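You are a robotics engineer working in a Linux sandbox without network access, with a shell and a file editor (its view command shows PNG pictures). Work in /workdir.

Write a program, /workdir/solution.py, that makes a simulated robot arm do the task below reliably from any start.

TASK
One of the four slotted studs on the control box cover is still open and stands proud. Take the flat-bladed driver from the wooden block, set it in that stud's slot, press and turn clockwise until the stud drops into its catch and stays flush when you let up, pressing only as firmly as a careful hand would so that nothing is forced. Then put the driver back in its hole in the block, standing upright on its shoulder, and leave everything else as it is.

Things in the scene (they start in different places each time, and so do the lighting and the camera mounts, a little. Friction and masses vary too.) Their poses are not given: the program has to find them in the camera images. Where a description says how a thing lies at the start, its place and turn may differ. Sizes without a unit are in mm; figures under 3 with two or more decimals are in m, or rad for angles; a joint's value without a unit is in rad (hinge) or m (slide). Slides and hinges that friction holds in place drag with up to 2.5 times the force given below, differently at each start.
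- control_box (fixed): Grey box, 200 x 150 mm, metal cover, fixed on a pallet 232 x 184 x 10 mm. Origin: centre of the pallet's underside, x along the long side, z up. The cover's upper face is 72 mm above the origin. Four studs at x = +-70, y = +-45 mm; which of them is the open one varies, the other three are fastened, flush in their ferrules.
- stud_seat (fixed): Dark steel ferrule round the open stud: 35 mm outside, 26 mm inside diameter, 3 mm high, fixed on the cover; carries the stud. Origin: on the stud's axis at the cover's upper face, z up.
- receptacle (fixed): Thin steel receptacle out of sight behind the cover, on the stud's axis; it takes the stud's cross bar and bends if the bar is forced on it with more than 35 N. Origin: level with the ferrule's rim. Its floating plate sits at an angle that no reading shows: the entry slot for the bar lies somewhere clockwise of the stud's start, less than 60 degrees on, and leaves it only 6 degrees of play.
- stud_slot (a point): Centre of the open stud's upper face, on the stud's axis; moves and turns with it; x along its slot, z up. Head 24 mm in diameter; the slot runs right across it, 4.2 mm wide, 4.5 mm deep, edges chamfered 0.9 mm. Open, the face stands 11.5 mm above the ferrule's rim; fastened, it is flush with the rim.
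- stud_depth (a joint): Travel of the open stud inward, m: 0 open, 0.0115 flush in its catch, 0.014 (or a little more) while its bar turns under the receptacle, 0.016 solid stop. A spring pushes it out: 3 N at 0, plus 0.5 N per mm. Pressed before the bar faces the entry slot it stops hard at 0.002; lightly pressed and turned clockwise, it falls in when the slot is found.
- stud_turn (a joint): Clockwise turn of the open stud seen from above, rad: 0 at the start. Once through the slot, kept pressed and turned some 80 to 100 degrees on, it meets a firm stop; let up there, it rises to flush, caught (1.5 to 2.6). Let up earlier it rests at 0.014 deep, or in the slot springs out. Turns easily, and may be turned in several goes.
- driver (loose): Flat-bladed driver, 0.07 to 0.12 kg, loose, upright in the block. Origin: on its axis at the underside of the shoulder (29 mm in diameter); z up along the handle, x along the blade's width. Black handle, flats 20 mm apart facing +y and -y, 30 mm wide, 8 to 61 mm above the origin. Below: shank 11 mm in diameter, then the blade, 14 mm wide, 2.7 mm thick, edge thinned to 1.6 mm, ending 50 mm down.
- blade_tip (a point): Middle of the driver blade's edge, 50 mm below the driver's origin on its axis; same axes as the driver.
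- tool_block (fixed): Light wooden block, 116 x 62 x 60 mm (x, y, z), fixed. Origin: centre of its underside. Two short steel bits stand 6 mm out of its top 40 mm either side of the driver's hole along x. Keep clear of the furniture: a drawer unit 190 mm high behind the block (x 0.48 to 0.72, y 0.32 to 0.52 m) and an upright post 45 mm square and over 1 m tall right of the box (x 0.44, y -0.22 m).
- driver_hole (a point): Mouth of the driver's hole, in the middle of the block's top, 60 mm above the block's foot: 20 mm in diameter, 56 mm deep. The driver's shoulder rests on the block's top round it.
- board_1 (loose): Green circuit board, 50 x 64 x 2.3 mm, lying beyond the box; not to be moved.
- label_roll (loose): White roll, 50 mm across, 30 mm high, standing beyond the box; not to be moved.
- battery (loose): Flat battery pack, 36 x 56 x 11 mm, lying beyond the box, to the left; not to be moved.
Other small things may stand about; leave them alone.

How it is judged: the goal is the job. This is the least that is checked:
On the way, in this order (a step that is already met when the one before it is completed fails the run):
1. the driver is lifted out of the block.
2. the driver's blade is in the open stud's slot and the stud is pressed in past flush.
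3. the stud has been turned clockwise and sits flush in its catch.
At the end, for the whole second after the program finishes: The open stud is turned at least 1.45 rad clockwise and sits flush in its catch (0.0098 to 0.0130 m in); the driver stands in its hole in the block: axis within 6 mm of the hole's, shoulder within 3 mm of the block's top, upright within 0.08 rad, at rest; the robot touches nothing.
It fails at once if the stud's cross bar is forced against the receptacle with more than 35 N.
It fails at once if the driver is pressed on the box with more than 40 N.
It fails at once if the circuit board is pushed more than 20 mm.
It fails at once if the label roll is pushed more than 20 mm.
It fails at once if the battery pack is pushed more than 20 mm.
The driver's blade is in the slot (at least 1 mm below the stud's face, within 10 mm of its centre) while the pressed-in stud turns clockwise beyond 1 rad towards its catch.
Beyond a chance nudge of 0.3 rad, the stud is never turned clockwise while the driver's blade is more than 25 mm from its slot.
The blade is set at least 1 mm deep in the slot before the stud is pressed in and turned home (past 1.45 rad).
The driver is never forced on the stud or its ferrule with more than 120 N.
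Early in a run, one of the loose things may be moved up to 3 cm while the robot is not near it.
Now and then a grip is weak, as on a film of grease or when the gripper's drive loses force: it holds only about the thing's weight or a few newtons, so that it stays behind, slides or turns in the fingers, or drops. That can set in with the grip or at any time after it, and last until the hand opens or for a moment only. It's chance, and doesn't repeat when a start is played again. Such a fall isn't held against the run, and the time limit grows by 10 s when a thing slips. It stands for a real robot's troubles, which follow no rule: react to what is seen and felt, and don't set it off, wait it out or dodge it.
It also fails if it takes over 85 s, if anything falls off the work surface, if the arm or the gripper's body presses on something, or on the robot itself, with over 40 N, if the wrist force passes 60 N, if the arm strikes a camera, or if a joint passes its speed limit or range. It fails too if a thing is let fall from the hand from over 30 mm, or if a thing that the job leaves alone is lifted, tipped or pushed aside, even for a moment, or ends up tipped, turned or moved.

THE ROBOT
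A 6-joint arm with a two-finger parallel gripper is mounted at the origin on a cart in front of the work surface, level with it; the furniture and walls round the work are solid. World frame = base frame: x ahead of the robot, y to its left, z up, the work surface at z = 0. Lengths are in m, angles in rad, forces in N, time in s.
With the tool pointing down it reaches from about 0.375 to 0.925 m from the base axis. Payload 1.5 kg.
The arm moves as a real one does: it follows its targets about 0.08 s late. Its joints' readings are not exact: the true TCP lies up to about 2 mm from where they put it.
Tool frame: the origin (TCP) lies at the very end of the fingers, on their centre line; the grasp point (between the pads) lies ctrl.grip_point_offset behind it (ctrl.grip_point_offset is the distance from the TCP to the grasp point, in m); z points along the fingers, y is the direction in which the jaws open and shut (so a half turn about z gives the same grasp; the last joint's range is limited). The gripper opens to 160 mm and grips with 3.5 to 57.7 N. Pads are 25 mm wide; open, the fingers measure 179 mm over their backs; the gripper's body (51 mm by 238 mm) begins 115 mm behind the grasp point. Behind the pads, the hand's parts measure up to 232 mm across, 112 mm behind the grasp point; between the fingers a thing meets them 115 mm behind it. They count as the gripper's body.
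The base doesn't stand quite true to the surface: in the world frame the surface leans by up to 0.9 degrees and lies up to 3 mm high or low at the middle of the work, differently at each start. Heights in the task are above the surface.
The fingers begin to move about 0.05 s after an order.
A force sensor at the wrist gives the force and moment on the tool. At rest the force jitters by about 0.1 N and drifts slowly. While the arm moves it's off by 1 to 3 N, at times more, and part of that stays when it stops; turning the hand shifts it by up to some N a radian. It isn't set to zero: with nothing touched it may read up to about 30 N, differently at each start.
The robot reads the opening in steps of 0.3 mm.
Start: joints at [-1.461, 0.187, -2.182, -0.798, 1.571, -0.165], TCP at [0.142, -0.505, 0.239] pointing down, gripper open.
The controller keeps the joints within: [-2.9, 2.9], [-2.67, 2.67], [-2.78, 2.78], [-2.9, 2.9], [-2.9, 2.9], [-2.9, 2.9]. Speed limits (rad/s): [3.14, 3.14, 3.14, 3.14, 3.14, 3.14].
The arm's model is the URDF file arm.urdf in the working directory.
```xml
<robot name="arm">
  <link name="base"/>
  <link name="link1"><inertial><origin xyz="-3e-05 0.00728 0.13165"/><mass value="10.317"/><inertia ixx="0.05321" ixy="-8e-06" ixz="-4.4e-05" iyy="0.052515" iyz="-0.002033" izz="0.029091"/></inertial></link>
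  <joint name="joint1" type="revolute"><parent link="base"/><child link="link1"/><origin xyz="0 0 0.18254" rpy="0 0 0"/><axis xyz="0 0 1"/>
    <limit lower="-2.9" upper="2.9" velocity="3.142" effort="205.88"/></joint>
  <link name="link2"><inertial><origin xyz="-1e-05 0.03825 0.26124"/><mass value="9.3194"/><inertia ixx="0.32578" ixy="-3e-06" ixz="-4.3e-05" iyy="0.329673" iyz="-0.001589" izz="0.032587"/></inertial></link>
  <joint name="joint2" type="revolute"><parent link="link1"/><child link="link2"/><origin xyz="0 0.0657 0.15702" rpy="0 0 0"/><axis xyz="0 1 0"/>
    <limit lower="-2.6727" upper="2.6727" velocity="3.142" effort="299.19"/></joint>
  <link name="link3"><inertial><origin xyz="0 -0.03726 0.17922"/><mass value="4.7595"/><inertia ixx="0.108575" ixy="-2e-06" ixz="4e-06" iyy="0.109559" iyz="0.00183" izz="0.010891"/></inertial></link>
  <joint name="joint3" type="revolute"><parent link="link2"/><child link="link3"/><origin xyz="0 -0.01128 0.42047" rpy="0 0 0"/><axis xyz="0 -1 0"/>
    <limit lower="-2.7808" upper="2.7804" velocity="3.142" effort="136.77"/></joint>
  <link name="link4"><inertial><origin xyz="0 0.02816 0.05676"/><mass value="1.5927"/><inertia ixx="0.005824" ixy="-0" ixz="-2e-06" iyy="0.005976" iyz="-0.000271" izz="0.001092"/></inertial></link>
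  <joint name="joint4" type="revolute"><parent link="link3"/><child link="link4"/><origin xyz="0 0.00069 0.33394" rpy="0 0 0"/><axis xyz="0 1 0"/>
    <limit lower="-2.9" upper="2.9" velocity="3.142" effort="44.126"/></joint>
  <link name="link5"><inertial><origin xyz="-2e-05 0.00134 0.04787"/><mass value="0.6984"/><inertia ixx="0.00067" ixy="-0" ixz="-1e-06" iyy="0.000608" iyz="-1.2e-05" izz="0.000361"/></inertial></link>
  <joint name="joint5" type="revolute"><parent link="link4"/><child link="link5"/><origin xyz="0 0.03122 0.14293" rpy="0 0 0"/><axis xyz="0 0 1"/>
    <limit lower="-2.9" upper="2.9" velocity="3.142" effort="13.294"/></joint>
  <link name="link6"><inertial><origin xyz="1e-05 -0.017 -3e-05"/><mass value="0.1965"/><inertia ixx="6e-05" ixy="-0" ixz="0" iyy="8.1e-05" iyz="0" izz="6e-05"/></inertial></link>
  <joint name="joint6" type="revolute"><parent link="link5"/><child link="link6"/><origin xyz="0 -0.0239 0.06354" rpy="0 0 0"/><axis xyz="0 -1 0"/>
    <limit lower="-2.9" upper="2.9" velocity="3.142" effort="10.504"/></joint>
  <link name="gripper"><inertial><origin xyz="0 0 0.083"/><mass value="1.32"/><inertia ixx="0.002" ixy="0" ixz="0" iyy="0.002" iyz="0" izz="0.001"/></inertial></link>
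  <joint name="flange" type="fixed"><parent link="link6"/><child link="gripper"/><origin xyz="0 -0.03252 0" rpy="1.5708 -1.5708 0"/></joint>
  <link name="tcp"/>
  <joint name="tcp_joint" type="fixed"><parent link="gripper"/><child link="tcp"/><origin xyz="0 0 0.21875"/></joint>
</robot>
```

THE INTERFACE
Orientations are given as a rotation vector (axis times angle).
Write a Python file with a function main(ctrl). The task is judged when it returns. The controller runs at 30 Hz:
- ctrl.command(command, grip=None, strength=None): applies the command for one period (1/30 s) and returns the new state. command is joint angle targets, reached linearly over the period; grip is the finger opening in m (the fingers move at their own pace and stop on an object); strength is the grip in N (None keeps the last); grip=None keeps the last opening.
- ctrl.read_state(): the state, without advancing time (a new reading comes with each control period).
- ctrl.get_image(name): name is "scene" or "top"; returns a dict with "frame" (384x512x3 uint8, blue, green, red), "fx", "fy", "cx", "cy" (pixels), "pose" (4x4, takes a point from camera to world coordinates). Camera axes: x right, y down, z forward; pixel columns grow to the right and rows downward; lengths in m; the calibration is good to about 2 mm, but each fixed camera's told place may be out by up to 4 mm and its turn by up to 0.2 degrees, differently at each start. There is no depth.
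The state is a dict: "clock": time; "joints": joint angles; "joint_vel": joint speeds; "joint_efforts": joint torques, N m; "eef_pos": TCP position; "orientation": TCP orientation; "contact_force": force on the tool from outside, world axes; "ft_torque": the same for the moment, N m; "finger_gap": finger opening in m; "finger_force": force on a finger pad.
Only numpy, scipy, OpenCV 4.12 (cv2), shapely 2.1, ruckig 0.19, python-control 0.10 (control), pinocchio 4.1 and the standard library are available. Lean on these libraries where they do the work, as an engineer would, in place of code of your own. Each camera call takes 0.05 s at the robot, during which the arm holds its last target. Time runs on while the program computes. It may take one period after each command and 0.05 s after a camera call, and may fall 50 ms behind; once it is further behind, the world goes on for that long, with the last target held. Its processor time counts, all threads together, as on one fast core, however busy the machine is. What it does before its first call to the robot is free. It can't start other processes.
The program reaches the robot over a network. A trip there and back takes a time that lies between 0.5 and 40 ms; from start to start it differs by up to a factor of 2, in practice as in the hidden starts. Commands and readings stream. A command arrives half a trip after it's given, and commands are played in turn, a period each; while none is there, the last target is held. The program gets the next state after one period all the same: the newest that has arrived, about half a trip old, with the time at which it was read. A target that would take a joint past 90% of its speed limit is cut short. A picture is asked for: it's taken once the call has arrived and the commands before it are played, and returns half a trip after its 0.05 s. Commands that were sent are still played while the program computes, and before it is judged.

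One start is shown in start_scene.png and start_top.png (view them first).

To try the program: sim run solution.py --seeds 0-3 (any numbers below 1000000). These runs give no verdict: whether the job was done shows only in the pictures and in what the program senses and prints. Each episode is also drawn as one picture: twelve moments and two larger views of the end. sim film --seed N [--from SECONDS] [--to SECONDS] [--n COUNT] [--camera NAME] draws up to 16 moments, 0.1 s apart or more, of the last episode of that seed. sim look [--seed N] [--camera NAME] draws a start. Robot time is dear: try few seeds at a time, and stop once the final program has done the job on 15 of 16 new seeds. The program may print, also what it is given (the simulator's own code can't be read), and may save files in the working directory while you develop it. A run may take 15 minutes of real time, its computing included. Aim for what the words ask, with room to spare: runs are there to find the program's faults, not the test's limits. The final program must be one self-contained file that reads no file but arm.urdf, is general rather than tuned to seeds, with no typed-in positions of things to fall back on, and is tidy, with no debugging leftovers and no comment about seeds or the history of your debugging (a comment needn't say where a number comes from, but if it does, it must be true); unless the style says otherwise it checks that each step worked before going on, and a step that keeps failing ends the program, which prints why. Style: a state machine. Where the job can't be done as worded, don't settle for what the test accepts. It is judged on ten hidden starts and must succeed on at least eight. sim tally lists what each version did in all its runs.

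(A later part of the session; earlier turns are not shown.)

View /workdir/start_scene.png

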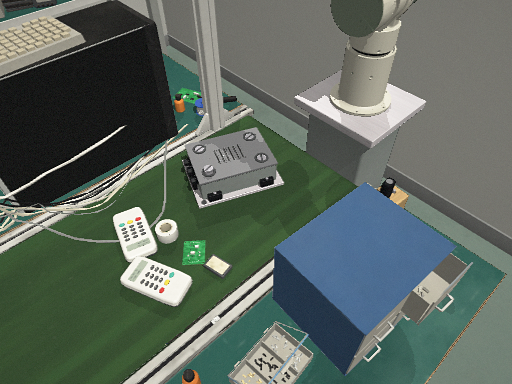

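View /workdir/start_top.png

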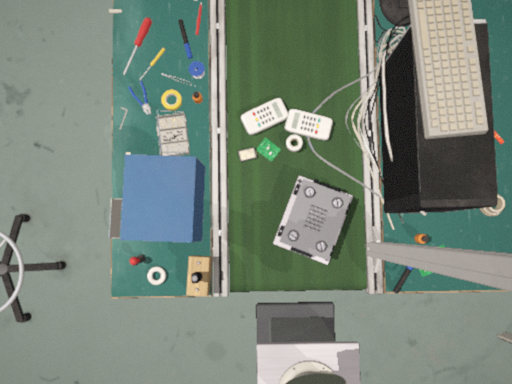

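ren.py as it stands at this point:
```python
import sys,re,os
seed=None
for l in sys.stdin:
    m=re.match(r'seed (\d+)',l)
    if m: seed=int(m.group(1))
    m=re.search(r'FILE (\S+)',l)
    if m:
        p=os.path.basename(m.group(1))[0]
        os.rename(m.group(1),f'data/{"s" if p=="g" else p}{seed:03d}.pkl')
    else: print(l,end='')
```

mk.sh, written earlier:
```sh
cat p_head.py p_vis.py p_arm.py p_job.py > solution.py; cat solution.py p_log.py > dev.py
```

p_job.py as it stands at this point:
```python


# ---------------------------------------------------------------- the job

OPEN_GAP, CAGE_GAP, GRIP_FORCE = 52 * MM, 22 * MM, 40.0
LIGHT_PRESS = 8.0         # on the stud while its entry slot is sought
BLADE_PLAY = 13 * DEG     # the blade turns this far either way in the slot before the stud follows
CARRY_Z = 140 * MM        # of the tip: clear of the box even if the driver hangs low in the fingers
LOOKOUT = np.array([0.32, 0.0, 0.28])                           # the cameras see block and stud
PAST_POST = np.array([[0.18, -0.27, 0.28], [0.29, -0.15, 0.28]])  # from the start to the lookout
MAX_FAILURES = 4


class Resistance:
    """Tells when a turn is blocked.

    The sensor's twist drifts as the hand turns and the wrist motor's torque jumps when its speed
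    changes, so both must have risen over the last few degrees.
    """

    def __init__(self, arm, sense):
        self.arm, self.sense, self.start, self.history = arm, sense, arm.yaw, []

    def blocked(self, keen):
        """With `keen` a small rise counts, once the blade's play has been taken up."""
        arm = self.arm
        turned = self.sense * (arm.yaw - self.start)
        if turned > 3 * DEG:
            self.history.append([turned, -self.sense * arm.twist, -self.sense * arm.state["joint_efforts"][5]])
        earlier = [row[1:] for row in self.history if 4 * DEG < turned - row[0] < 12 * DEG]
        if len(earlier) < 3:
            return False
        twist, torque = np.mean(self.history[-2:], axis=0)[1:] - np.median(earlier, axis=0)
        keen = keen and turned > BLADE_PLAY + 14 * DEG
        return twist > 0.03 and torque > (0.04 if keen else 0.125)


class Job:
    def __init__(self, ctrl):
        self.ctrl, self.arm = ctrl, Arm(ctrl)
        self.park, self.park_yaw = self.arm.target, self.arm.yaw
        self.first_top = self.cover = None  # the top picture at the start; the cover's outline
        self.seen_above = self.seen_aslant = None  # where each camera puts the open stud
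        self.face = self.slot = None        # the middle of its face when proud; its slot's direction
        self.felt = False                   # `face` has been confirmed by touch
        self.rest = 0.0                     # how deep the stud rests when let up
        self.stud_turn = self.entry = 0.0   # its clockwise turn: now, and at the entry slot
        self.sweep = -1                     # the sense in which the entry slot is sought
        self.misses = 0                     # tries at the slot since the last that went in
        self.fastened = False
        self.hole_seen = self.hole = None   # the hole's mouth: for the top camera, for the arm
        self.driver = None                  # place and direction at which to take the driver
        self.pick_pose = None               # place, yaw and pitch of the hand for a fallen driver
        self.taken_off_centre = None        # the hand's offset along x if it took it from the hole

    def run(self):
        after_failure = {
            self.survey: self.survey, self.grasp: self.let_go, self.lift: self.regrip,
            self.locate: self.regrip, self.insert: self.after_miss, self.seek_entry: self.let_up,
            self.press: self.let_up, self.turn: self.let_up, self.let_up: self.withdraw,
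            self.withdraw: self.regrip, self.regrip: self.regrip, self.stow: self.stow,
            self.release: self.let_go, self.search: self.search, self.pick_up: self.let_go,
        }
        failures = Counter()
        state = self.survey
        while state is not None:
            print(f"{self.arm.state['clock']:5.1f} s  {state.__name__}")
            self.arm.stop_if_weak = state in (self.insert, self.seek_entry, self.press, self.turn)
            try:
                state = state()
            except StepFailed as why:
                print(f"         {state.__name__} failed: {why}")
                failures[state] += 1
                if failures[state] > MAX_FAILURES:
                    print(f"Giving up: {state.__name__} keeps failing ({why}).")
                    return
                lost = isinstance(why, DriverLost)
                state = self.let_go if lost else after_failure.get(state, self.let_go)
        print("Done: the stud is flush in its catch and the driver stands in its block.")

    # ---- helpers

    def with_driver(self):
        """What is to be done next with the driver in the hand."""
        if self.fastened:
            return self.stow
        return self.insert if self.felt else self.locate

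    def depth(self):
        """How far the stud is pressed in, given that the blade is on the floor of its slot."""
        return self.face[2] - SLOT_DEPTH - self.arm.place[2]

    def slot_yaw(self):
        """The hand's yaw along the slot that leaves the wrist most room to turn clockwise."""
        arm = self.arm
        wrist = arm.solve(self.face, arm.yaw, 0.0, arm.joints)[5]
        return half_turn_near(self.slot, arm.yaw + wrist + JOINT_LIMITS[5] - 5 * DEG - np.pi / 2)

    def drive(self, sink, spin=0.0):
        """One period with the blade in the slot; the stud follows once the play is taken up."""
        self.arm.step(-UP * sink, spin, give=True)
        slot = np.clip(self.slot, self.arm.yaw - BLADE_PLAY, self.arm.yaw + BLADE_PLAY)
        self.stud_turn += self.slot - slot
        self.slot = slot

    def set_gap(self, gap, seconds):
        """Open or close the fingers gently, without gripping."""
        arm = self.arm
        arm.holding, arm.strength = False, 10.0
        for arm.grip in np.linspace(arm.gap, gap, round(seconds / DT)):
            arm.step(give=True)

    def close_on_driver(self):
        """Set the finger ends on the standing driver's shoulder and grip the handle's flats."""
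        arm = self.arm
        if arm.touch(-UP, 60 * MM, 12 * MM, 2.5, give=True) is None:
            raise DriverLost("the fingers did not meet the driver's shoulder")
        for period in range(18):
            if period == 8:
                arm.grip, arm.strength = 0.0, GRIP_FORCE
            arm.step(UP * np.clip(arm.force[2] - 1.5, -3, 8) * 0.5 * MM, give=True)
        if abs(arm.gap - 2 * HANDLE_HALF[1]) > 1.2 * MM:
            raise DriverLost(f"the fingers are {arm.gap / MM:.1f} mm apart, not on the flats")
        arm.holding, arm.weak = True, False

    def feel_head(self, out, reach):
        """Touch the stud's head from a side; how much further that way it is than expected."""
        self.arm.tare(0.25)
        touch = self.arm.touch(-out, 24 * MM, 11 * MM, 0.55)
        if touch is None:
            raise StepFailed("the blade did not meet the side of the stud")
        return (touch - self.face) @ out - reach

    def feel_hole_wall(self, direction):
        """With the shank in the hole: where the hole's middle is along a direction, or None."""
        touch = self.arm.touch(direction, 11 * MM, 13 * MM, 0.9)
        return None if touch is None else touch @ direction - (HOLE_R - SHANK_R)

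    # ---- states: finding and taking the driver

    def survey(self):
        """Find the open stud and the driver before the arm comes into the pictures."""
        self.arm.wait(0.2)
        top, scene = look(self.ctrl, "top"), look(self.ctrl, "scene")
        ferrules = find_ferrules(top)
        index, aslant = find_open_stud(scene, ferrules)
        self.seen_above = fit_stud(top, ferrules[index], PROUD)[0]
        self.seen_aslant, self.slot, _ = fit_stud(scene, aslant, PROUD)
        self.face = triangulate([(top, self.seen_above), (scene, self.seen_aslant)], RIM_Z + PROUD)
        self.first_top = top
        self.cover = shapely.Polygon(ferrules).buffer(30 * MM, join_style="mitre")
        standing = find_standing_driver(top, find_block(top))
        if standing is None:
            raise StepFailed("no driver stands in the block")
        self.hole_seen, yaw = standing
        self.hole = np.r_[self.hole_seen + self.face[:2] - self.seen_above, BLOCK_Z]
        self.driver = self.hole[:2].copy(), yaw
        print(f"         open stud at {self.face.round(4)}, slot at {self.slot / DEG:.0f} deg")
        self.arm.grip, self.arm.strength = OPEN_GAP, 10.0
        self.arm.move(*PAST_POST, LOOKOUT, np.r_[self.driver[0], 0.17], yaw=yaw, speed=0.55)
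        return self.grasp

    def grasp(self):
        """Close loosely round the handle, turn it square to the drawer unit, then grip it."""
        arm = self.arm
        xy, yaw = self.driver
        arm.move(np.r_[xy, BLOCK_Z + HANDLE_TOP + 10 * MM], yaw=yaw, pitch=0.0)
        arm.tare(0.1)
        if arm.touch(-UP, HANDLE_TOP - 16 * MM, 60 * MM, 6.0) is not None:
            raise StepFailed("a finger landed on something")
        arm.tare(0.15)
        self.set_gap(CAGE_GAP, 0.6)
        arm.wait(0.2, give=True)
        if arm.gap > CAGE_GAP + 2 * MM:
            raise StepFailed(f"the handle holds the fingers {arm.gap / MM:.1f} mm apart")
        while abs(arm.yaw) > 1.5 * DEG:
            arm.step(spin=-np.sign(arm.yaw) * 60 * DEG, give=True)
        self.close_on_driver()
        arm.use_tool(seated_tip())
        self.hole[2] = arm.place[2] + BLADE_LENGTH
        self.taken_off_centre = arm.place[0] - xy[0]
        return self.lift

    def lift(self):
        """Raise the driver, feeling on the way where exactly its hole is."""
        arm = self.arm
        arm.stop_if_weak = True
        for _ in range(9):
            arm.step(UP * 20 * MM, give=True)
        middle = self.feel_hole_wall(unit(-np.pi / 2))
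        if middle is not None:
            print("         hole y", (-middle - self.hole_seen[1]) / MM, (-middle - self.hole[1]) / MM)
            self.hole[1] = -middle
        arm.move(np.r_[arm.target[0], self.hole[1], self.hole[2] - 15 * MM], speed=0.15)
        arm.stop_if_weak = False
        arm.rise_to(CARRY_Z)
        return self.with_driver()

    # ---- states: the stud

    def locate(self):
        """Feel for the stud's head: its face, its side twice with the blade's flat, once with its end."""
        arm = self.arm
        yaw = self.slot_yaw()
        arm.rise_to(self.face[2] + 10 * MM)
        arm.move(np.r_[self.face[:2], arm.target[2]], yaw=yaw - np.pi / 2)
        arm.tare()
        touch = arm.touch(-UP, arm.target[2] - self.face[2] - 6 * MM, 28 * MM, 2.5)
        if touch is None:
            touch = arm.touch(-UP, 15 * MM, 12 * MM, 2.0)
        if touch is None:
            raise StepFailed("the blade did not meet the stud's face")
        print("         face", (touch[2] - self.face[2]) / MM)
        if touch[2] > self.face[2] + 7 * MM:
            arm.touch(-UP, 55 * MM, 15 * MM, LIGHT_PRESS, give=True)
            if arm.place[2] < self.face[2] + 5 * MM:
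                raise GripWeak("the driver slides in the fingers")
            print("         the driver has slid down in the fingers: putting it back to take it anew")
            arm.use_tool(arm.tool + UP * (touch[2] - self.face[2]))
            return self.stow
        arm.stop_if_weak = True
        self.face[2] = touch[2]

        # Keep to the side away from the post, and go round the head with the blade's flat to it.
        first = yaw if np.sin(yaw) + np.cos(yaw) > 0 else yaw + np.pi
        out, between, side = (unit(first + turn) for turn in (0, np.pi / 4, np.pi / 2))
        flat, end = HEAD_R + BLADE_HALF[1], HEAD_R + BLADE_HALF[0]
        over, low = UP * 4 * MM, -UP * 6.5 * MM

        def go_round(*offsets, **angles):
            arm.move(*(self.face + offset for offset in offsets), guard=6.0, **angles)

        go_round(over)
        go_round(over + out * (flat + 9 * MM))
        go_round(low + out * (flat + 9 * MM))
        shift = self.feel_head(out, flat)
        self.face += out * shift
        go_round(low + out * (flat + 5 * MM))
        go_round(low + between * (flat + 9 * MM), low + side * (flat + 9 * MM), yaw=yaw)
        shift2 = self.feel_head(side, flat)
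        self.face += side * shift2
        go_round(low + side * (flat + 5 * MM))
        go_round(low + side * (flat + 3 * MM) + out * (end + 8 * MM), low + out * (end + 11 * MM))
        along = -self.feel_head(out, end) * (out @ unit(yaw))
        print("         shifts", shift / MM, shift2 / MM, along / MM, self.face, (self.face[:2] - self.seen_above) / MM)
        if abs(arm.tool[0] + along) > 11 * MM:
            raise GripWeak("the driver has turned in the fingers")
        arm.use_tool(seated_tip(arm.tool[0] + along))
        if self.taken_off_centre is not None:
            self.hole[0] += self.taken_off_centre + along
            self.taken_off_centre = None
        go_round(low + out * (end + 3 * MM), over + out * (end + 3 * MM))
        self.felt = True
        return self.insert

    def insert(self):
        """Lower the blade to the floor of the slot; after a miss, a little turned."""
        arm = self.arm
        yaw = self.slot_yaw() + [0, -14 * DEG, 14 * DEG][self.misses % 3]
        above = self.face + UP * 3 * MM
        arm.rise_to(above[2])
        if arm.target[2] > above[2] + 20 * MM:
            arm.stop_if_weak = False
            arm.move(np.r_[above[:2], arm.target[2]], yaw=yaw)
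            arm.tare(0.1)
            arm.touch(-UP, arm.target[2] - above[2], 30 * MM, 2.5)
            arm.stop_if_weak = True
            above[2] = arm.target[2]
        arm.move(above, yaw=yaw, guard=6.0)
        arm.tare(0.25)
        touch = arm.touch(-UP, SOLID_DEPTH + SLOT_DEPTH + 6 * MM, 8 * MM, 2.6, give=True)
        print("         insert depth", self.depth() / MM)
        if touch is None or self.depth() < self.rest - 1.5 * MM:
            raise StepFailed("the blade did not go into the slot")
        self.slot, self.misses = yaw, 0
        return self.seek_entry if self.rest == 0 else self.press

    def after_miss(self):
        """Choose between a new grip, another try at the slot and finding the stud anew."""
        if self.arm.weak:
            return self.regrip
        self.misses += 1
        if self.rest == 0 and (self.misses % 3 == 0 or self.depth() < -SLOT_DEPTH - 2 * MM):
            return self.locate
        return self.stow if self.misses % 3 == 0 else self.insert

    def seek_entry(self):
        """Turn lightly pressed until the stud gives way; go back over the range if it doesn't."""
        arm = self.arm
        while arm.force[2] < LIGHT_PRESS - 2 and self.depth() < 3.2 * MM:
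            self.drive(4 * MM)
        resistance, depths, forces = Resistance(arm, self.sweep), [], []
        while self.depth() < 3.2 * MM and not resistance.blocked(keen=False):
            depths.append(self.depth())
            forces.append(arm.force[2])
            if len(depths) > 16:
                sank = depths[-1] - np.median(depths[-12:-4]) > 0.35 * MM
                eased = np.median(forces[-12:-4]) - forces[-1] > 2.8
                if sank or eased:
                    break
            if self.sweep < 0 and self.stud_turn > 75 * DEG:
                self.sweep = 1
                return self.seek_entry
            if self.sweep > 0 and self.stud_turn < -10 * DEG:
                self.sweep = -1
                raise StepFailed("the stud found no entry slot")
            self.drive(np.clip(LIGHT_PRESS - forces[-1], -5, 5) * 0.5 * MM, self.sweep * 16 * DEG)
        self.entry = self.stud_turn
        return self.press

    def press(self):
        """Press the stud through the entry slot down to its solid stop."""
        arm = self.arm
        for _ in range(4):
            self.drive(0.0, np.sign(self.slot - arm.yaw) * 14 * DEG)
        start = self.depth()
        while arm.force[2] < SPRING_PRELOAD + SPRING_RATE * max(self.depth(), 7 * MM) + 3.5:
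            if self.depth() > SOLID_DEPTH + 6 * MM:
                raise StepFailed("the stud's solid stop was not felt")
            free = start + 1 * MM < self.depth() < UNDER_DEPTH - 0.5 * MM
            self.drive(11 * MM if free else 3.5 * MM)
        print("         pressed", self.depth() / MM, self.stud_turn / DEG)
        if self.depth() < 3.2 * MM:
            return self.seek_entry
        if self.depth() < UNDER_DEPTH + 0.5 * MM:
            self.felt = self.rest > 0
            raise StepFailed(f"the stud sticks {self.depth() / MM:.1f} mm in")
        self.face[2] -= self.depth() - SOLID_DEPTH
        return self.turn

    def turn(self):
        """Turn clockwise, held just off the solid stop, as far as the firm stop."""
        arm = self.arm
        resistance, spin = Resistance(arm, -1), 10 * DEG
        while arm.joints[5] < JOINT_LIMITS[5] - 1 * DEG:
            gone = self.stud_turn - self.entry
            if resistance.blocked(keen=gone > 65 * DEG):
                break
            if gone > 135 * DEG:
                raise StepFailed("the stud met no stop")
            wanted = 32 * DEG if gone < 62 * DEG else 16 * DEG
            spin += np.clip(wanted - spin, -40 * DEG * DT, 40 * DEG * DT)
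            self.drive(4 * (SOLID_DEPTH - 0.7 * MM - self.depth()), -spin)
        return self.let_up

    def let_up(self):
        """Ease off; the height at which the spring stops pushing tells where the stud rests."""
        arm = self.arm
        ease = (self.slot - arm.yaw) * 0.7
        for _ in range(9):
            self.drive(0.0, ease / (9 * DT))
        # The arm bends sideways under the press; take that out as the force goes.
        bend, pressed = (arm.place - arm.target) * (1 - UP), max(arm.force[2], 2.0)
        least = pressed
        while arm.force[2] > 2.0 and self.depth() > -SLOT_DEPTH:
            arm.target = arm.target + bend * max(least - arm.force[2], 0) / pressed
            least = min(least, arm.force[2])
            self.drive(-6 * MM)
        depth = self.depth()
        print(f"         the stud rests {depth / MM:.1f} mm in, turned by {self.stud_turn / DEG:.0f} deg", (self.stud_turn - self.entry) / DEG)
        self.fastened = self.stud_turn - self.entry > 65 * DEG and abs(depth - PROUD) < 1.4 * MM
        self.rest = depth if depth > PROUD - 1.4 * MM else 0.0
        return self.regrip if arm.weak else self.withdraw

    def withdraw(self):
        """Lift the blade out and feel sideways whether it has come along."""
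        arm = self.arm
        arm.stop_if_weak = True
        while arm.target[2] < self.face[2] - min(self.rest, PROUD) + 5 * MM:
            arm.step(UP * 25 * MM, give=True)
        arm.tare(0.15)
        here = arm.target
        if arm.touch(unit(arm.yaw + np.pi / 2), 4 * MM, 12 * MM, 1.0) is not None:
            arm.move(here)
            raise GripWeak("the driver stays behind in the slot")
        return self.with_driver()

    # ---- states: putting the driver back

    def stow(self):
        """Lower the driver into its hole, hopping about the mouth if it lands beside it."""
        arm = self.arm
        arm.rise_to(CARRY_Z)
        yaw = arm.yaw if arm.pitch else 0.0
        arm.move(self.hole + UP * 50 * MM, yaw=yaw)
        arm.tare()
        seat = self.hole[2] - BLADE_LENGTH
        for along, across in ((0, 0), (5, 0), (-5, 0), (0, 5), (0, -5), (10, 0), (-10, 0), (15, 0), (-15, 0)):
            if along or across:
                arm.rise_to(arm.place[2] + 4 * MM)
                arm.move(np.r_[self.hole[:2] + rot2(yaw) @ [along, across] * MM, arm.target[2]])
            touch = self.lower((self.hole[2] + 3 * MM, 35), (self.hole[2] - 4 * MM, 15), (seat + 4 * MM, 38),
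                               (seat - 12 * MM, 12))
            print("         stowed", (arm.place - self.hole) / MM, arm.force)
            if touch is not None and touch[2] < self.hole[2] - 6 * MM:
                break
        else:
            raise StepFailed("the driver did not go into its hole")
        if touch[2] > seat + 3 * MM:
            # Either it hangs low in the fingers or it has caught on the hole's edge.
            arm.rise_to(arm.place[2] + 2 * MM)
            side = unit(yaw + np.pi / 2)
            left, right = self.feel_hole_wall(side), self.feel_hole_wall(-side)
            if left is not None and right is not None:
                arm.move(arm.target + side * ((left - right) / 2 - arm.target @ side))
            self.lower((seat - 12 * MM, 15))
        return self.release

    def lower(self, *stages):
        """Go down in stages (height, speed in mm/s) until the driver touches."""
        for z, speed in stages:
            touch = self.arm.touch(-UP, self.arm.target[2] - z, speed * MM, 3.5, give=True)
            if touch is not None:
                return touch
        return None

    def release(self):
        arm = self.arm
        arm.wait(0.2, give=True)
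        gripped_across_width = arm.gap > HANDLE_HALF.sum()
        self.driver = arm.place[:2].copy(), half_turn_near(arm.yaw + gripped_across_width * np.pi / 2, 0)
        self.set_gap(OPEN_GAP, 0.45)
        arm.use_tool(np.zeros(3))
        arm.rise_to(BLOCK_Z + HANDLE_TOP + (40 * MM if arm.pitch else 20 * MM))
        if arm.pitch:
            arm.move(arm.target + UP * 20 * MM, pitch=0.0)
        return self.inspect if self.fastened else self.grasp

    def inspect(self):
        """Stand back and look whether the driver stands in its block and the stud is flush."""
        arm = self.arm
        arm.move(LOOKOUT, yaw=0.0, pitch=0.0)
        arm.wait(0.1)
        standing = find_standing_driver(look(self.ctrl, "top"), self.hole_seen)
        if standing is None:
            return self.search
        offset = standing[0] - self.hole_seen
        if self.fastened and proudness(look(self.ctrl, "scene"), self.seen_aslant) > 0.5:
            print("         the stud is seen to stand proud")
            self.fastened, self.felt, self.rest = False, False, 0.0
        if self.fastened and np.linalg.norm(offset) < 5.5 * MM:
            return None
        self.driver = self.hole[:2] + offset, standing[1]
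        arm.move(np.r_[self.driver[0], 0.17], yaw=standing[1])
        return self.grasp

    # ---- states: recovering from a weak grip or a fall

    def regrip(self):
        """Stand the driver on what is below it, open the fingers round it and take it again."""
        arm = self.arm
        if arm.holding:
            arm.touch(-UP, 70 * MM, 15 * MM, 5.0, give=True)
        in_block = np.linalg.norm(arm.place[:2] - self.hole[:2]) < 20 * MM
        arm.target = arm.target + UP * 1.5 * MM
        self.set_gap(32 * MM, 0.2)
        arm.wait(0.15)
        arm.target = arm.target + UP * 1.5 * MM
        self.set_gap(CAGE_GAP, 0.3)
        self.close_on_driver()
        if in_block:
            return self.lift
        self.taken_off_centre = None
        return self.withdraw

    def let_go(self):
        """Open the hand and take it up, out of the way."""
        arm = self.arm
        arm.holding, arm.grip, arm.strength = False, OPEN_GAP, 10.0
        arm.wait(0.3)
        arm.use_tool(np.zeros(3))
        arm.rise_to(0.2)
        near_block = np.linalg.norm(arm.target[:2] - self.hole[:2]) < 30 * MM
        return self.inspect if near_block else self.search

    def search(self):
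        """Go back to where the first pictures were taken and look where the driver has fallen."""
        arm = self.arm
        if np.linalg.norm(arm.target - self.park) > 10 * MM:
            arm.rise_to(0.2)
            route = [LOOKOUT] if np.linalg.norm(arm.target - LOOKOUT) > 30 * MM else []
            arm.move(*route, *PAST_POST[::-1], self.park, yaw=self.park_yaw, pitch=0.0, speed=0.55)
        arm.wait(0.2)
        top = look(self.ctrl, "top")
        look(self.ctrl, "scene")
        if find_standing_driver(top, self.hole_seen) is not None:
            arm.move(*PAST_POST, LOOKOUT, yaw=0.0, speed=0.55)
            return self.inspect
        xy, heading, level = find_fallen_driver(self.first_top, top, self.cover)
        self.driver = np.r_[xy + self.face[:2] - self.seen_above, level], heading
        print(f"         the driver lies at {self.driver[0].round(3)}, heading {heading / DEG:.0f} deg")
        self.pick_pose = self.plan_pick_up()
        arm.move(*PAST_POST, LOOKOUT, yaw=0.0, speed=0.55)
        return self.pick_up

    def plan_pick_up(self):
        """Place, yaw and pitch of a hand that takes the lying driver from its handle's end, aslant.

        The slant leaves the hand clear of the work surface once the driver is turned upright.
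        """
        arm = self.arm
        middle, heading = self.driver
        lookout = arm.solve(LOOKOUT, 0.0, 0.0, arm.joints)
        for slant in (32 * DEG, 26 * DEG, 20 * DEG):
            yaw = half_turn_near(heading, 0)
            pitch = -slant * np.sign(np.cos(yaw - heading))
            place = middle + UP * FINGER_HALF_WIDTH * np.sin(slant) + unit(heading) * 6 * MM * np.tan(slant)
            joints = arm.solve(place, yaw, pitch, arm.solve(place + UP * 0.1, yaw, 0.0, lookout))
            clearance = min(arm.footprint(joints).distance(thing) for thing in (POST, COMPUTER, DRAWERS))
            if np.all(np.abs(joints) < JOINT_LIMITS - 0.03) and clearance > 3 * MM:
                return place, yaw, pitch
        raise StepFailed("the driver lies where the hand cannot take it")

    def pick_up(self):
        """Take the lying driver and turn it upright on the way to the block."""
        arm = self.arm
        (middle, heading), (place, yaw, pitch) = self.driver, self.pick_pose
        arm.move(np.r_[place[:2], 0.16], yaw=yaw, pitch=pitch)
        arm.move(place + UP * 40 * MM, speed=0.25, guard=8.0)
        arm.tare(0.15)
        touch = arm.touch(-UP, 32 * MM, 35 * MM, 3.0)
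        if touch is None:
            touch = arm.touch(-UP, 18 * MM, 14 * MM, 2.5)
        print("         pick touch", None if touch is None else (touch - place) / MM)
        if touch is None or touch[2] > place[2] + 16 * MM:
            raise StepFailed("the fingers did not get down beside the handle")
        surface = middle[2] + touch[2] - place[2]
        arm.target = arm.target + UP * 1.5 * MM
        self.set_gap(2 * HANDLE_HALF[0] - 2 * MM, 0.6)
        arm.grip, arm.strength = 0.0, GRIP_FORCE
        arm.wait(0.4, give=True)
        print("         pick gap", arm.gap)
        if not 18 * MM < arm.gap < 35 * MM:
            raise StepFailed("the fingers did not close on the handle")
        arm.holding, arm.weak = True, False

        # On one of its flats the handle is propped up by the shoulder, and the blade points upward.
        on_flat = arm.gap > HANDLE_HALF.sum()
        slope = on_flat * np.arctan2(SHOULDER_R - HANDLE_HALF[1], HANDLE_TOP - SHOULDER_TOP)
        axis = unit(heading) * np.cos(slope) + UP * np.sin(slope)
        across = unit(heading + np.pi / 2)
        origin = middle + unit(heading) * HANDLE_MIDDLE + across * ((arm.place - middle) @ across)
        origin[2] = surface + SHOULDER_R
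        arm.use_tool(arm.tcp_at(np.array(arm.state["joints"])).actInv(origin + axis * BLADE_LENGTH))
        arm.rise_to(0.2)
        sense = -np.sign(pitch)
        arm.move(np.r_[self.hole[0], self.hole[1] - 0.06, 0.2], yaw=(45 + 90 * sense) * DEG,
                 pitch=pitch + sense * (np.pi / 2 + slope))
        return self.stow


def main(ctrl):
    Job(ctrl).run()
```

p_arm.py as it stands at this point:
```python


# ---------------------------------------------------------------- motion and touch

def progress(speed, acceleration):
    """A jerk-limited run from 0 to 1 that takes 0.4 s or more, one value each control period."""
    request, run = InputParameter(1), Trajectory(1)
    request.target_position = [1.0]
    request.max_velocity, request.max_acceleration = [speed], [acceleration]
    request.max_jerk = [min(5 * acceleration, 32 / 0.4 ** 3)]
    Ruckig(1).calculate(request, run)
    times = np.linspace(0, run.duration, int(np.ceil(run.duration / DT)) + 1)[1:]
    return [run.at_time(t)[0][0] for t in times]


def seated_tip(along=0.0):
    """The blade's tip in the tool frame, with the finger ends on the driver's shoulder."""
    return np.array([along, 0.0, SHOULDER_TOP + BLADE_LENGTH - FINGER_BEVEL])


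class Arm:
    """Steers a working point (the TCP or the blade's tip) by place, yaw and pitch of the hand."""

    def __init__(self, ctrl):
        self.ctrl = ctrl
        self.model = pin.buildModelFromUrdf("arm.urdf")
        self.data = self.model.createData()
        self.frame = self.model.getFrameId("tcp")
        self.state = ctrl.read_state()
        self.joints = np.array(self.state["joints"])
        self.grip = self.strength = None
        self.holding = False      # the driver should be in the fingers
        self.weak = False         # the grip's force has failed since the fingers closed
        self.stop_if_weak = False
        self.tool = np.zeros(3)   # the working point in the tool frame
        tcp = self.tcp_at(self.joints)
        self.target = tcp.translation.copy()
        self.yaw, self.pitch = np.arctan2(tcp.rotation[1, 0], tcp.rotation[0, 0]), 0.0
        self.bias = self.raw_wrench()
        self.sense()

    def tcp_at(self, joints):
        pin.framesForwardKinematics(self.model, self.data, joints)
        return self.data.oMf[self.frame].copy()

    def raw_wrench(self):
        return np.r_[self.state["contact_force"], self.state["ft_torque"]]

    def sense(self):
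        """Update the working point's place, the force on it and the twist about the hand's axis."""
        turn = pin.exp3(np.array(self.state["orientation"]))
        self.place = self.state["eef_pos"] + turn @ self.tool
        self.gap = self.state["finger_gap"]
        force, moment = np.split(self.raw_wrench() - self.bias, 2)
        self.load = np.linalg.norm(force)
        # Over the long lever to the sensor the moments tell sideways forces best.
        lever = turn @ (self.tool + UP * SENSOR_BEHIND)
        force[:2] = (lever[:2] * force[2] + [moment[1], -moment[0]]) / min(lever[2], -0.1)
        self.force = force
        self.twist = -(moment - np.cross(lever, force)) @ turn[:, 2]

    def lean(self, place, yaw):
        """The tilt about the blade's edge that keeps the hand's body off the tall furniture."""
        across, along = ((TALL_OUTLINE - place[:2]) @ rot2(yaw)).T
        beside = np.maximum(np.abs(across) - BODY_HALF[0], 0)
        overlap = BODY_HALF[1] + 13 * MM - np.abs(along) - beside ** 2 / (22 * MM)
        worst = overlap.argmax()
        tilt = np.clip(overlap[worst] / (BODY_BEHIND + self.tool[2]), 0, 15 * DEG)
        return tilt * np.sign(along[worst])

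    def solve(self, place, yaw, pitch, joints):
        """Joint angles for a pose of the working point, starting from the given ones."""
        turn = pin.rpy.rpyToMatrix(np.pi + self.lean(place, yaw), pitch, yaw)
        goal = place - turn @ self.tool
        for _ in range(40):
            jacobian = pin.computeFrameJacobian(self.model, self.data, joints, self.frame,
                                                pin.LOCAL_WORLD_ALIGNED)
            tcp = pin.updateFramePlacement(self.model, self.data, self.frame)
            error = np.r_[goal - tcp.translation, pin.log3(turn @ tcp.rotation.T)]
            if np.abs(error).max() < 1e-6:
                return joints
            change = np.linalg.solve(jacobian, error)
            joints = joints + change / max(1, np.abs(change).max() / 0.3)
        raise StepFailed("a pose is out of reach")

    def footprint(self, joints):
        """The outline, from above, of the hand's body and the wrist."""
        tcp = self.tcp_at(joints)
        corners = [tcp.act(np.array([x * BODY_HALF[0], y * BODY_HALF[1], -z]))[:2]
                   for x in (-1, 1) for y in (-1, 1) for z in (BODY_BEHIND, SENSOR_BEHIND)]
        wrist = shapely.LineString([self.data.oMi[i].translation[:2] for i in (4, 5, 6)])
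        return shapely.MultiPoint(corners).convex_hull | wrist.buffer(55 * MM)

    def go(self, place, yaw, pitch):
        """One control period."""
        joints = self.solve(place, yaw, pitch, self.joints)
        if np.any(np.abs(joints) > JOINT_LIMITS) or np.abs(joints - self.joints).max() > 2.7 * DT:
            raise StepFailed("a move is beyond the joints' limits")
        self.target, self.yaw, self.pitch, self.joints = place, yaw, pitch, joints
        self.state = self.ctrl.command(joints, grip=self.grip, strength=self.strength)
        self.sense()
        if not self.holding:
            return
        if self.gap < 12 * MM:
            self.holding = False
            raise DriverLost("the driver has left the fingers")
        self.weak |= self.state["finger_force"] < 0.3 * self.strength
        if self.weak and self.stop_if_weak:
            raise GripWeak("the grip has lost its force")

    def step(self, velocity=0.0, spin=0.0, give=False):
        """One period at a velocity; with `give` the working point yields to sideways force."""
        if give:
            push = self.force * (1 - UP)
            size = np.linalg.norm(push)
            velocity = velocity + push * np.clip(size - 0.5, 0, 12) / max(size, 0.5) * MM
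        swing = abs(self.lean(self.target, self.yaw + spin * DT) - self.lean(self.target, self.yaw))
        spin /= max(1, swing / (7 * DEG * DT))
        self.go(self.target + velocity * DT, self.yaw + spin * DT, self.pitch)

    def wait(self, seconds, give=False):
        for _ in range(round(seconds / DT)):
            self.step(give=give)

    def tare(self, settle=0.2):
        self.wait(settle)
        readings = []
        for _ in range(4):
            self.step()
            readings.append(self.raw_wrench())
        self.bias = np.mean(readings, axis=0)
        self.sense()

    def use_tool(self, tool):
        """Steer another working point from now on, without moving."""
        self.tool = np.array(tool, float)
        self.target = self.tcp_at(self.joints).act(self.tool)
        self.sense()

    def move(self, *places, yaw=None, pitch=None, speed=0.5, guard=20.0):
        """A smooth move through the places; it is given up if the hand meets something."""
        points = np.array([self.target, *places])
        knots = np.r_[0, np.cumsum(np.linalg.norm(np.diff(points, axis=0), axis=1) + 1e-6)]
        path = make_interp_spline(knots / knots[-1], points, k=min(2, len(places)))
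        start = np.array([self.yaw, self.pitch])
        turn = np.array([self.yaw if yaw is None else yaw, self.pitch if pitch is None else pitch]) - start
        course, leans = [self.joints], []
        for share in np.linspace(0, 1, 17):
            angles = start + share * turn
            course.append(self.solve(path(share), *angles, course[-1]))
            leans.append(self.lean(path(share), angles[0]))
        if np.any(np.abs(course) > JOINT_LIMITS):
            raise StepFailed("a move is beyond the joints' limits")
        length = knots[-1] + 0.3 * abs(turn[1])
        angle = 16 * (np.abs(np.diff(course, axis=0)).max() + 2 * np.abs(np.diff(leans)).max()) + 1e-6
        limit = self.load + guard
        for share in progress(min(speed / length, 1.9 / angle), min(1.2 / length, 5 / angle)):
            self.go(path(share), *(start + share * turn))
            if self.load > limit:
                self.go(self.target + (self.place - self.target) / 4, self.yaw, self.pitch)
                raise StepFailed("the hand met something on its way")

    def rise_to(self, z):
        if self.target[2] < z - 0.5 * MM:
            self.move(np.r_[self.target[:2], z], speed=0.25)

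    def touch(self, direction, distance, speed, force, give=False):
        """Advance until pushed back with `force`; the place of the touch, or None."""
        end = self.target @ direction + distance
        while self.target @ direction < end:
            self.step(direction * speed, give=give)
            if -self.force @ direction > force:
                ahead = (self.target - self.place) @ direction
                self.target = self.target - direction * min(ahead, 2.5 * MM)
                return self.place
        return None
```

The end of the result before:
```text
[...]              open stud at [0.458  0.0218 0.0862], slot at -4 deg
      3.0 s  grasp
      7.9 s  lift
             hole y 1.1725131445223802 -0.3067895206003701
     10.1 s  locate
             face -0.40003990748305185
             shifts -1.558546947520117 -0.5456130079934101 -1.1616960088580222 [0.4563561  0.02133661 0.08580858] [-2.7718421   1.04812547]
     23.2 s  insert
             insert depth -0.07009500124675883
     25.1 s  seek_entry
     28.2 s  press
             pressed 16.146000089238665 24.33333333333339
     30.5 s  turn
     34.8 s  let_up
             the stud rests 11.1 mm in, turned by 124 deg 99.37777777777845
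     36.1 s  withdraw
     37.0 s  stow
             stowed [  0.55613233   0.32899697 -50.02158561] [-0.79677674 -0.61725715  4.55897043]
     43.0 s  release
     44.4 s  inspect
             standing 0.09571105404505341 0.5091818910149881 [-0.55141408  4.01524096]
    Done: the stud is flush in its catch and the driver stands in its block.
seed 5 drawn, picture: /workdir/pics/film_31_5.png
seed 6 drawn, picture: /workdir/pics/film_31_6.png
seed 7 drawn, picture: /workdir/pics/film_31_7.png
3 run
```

```bash
cd /workdir; python3 - <<'E'
s=open('p_job.py').read()
s=s.replace('''    def release(self):
        arm = self.arm
        arm.wait(0.2, give=True)
''','''    def release(self):
        """Take the load off the shoulder, so that the opening fingers do not drag it, and let go."""
        arm = self.arm
        arm.target = np.r_[arm.target[:2], arm.place[2] + 1 * MM]
        arm.wait(0.3, give=True)
''')
open('p_job.py','w').write(s)
E
sh mk.sh; sim run dev.py --seeds 119,169 | python3 ren.py
```

```text
seed 119: ran (51.98 s, 0.17 s of it while the program computed)
  peaks (forces smoothed over 0.04 s; joint_speed as a share of its limit): {'wrist_N': 16.85, 'joint_speed': 0.59}
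  printed:
      0.0 s  survey
             standing 0.11152455715725194 0.4764714354239507 [-0.56332553  2.83003374]
             open stud at [ 0.4523 -0.0969  0.0889], slot at 28 deg
      3.1 s  grasp
      8.3 s  lift
             hole y -3.1305856202857862 -1.3985272090506484
     10.6 s  locate
             face -4.746060994354637
             shifts -0.8190222484647357 -1.4791545603096943 -2.3575236474889203 [ 0.45223959 -0.09863812  0.08411938] [-0.92037065 -3.42274853]
     26.3 s  insert
             insert depth -0.2819611755626311
     29.0 s  seek_entry
     31.7 s  press
             pressed 16.188082045697023 17.93333333333332
     34.0 s  turn
     39.2 s  let_up
             the stud rests 11.1 mm in, turned by 117 deg 99.53888314555255
     40.5 s  withdraw
     41.4 s  stow
             stowed [  0.40789212   0.22525138 -50.05282251] [-1.43698205 -1.03929675  5.45263357]
     47.4 s  release
     48.9 s  inspect
             standing 0.10185350676764436 0.5085216500234068 [-2.73021549 -0.44839952]
    Done: the stud is flush in its catch and the driver stands in its block.
seed 169: ran (53.7 s, 0.21 s of it while the program computed)
  peaks (forces smoothed over 0.04 s; joint_speed as a share of its limit): {'wrist_N': 15.64, 'joint_speed': 0.59}
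  printed:
      0.0 s  survey
             standing 0.09108766583681728 0.49714240819085603 [-0.49813856  3.27321666]
             open stud at [ 0.4888 -0.0945  0.0874], slot at 37 deg
      3.1 s  grasp
      8.6 s  lift
             hole y -0.21170629084771297 1.3110621112161769
     10.7 s  locate
             face -2.2127698512686282
             shifts 0.7165170696368205 -0.02565761517253108 0.8867891411062888 [ 0.48939591 -0.09411608  0.08522178] [ 1.33707945 -1.11617778]
     25.1 s  insert
             insert depth -0.11378618482031644
     27.1 s  seek_entry
     29.2 s  press
             pressed 2.0333572409838294 7.90234966325195
     29.7 s  seek_entry
     31.4 s  press
             pressed 2.1284299421779203 27.852665530516006
     31.8 s  seek_entry
     32.3 s  press
             pressed 2.1883729844751065 34.51933219718263
     32.7 s  seek_entry
     33.2 s  press
             pressed 16.23595115811552 41.18599886384927
     35.8 s  turn
     40.6 s  let_up
             the stud rests 11.0 mm in, turned by 140 deg 99.15496736444192
     42.2 s  withdraw
     43.1 s  stow
             stowed [  0.73291517   0.44411012 -50.04872803] [-1.12374525 -0.68254188  5.2172193 ]
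     49.1 s  release
     50.6 s  inspect
             standing 0.06301898672127722 0.5410066088550322 [ 0.85089787 -0.53189847]
    Done: the stud is flush in its catch and the driver stands in its block.
seed 119 drawn, picture: /workdir/pics/film_33_119.png
seed 169 drawn, picture: /workdir/pics/film_33_169.png
2 run
```

```bash
cd /workdir; python3 pl.py 169 26 43 pics/a.png; sim film --seed 119 --from 24 --to 41 --n 12 --camera scene
```

View /workdir/pics/a.png

View /workdir/pics/film_33_119.png

```text
picture: /workdir/pics/part_1_119.png
```

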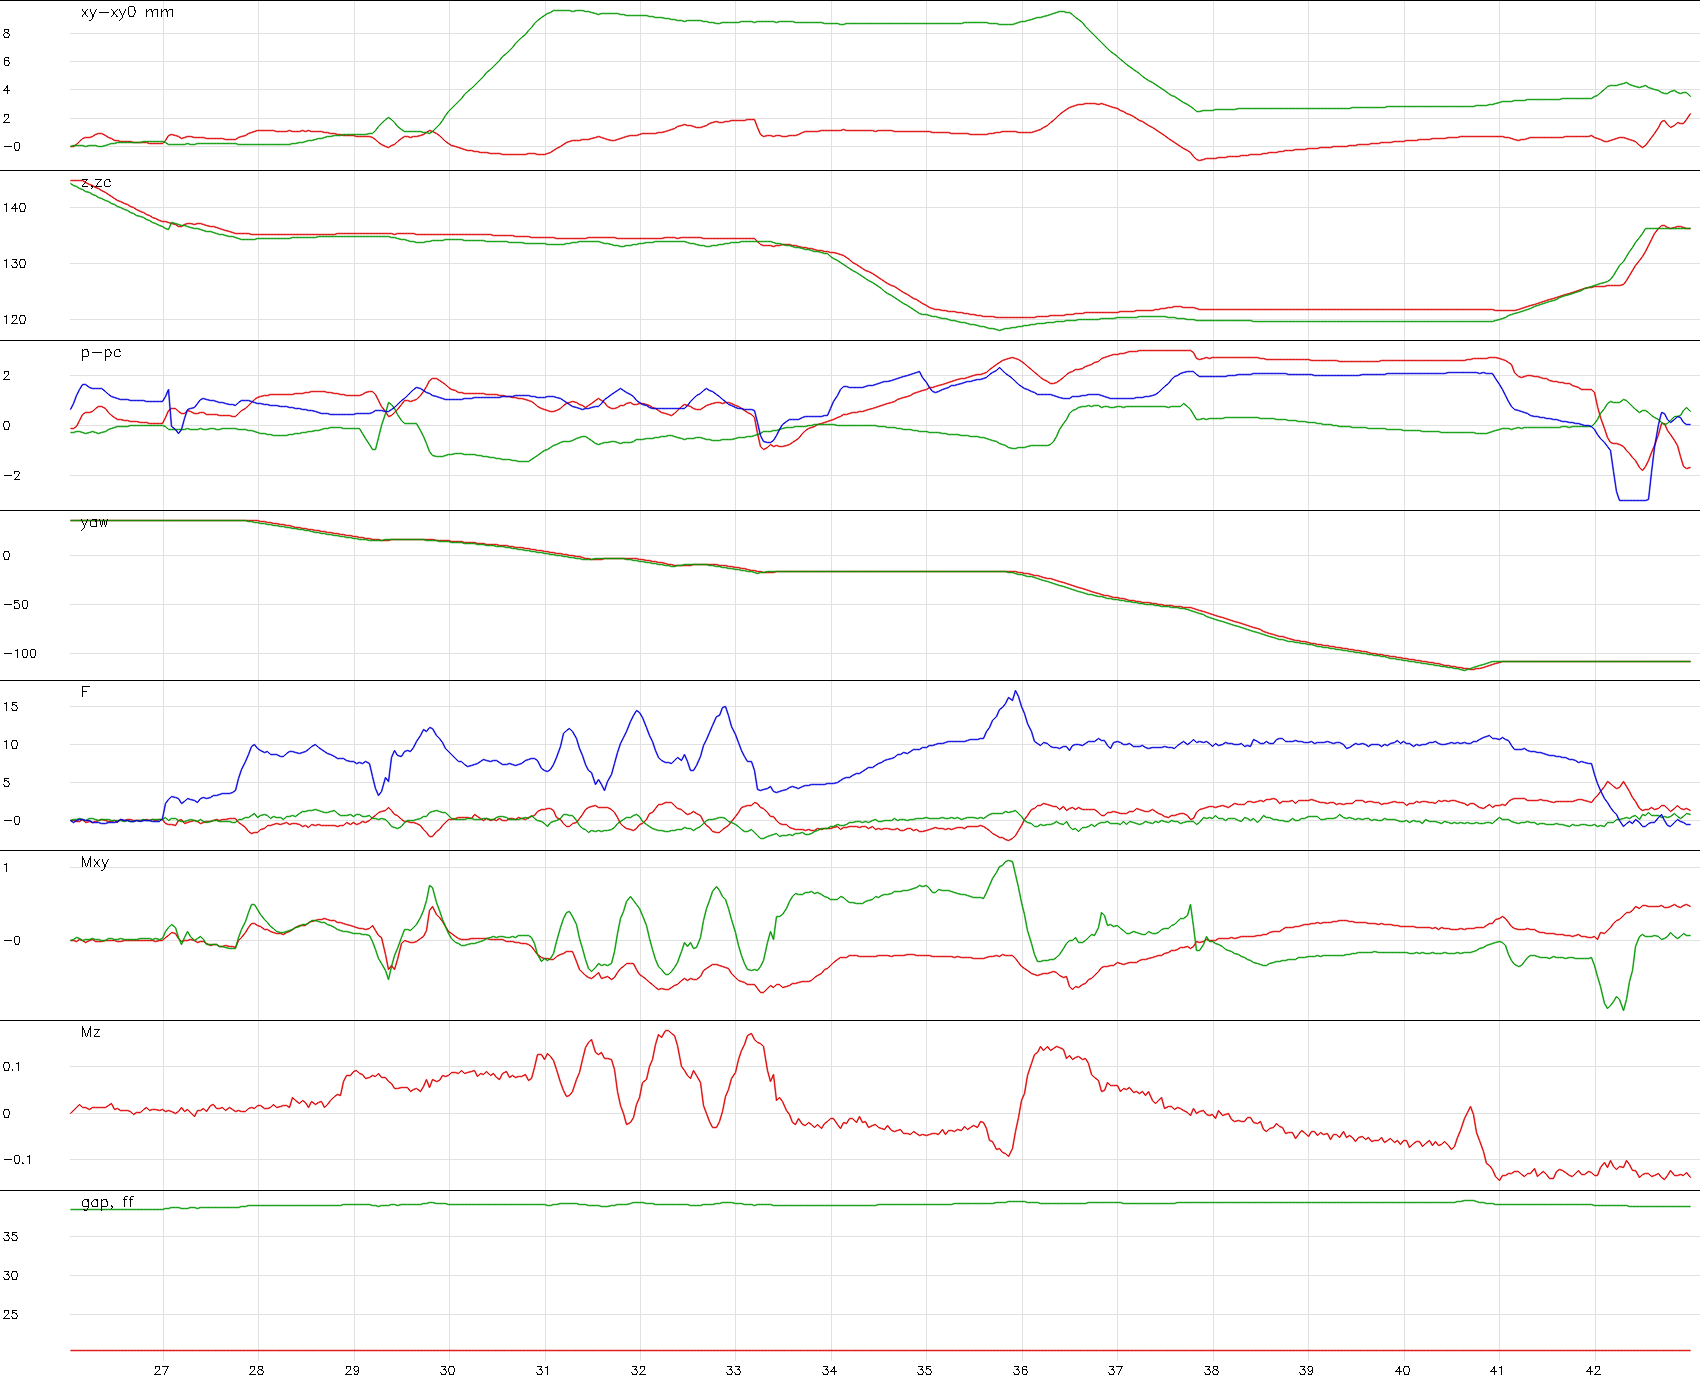

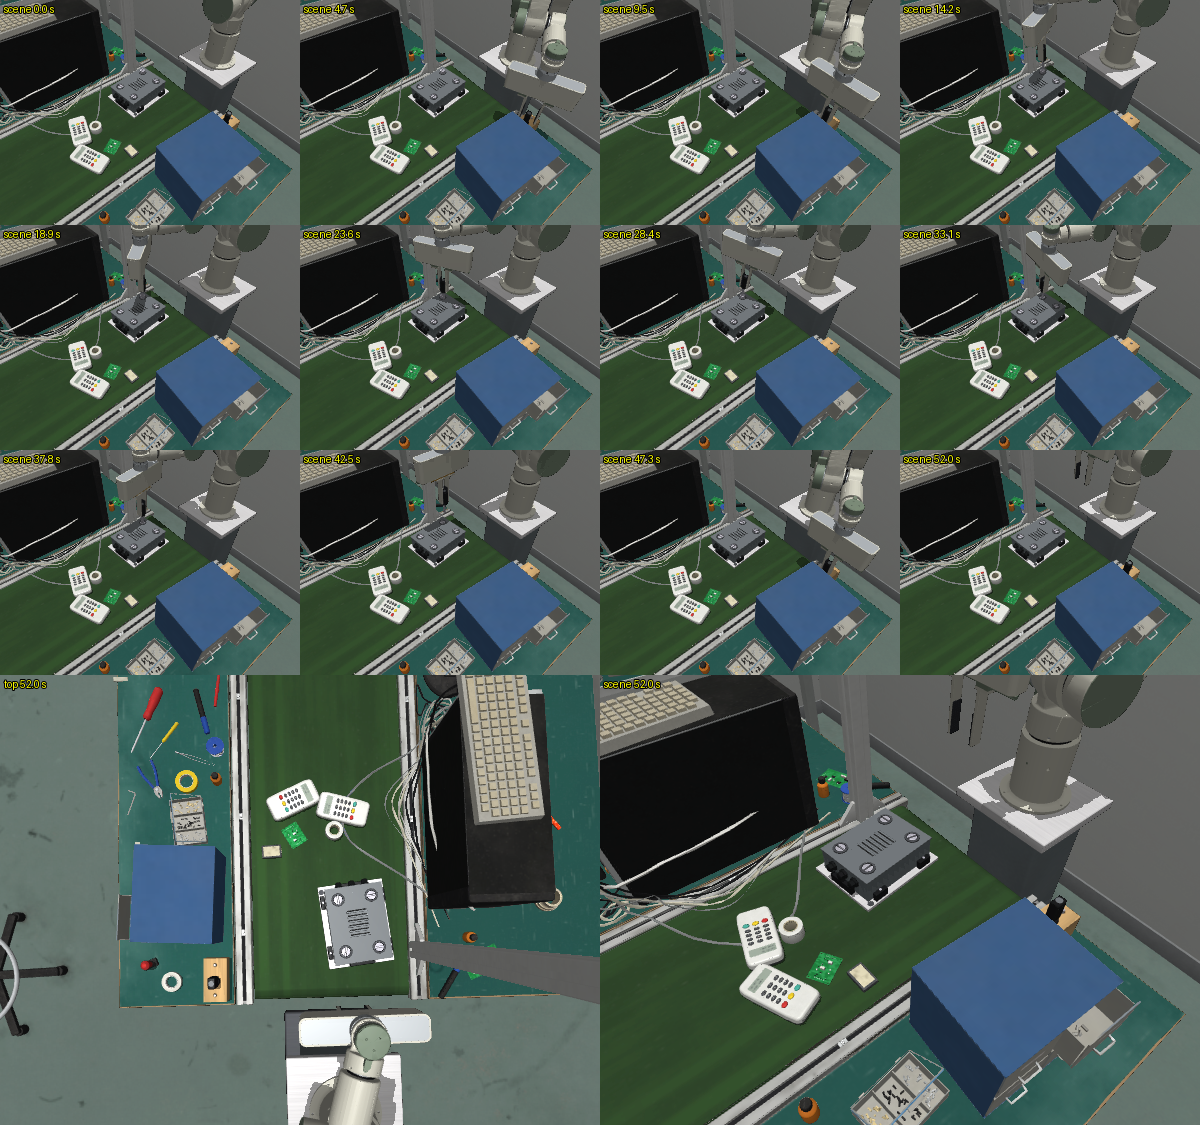

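```bash
cd /workdir; python3 - <<'E'
s=open('p_job.py').read()
s=s.replace("eased = np.median(forces[-12:-4]) - forces[-1] > 2.8","eased = forces[-1] < min(np.median(forces[-12:-4]) - 2.5, LIGHT_PRESS - 2)")
s=s.replace("np.clip(LIGHT_PRESS - forces[-1], -5, 5) * 0.5 * MM","np.clip(LIGHT_PRESS - forces[-1], -5, 5) * 0.35 * MM")
open('p_job.py','w').write(s)
s=open('p_arm.py').read()
s=s.replace("/ max(size, 0.5) * MM","/ max(size, 0.5) * 0.75 * MM")
open('p_arm.py','w').write(s)
E
sh mk.sh
cat > fault.py <<'E'
import sys
# usage: fault.py STATE DELAY GRIP DURATION  (grip 'weak' = least strength until the hand opens)
st,delay,grip,dur=sys.argv[1:5]
s=open('dev.py').read()+f'''
_cur=[None,0,None,False]
import builtins
def print(*a,**k):
    if a and isinstance(a[0],str) and a[0].endswith(' s  {st}') and _cur[0] is None: _cur[0]=float(a[0].split()[0])
    builtins.print(*a,**k)
_cmd=_Rec.command
def _faulty(s,q,grip=None,strength=None):
    t=s.log[-1][1]['clock'] if s.log else 0
    if _cur[0] is not None and t>_cur[0]+{delay} and not _cur[3]:
        if {grip!r}=='weak':
            if grip>0.001: _cur[3]=True
            else: strength=3.5
        elif t<_cur[0]+{delay}+{dur}: grip=float({grip!r})
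    return _cmd(s,q,grip,strength)
_Rec.command=_faulty
'''
open('devf.py','w').write(s)
E
python3 fault.py locate 0.75 0.04 0.3; sim run devf.py --seeds 9 | python3 ren.py
```

```text
seed 9: stopped at 85.00 s: out of time (85.0 s, 0.72 s of it while the program computed)
  peaks (forces smoothed over 0.04 s; joint_speed as a share of its limit): {'wrist_N': 39.49, 'joint_speed': 0.59}
  printed:
      0.0 s  survey
             standing 0.12232293586261202 0.5661612970543033 [0.09661542 3.06589783]
             open stud at [0.6097 0.1014 0.087 ], slot at 48 deg
      3.2 s  grasp
      8.4 s  lift
             hole y -1.173996851183079 -2.7400212130152535
     10.8 s  locate
             locate failed: the driver has left the fingers
     12.2 s  let_go
     12.9 s  search
             standing 0.5329079460426515 0.109906111222012 [-0.00881951  6.05471419]
             fallen 0.699177153531143
             the driver lies at [0.619 0.039 0.072], heading 162 deg
     17.9 s  pick_up
             pick touch [0.11943327 0.0636633  0.36721789]
             pick gap 0.019778
     26.7 s  stow
             stowed [ 1.16166899  0.47880593 -0.20584868] [-1.14659209 -0.24985723  4.65041171]
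             stowed [ 4.3024457  -3.23913079  0.21873188] [-0.95378378 -0.04206787  3.66446528]
             stowed [ -3.95016733   3.05481979 -48.50561605] [-3.94226073 -0.79549685  4.28028098]
     33.7 s  release
     36.4 s  grasp
     42.2 s  lift
             hole y -1.190501126970056 -0.016504275786977107
     44.7 s  locate
             face -1.9182458572853944
             shifts -3.414330920646571 1.0707046842281156 2.5418392273997523 [0.60664557 0.09960095 0.08510051] [-5.74939093 -0.24649049]
     58.2 s  insert
             insert depth -0.04769427073132715
     60.2 s  seek_entry
     63.7 s  press
             pressed 16.11636994479569 31.26666666666675
     66.2 s  turn
     70.5 s  let_up
             the stud rests 11.2 mm in, turned by 132 deg 100.44444444444365
     72.0 s  withdraw
     72.9 s  stow
             stowed [ -0.2138879    0.69967302 -18.74393622] [-7.77168187 -3.75322049 17.25858302]
             stow failed: the hand met something on its way
     77.7 s  stow
             stowed [ -0.19972026   0.59778256 -18.77838887] [-8.07834155 -3.84473293 17.06873915]
             stow failed: the hand met something on its way
     81.8 s  stow
seed 9 drawn, picture: /workdir/pics/film_34_9.png
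1 run
```

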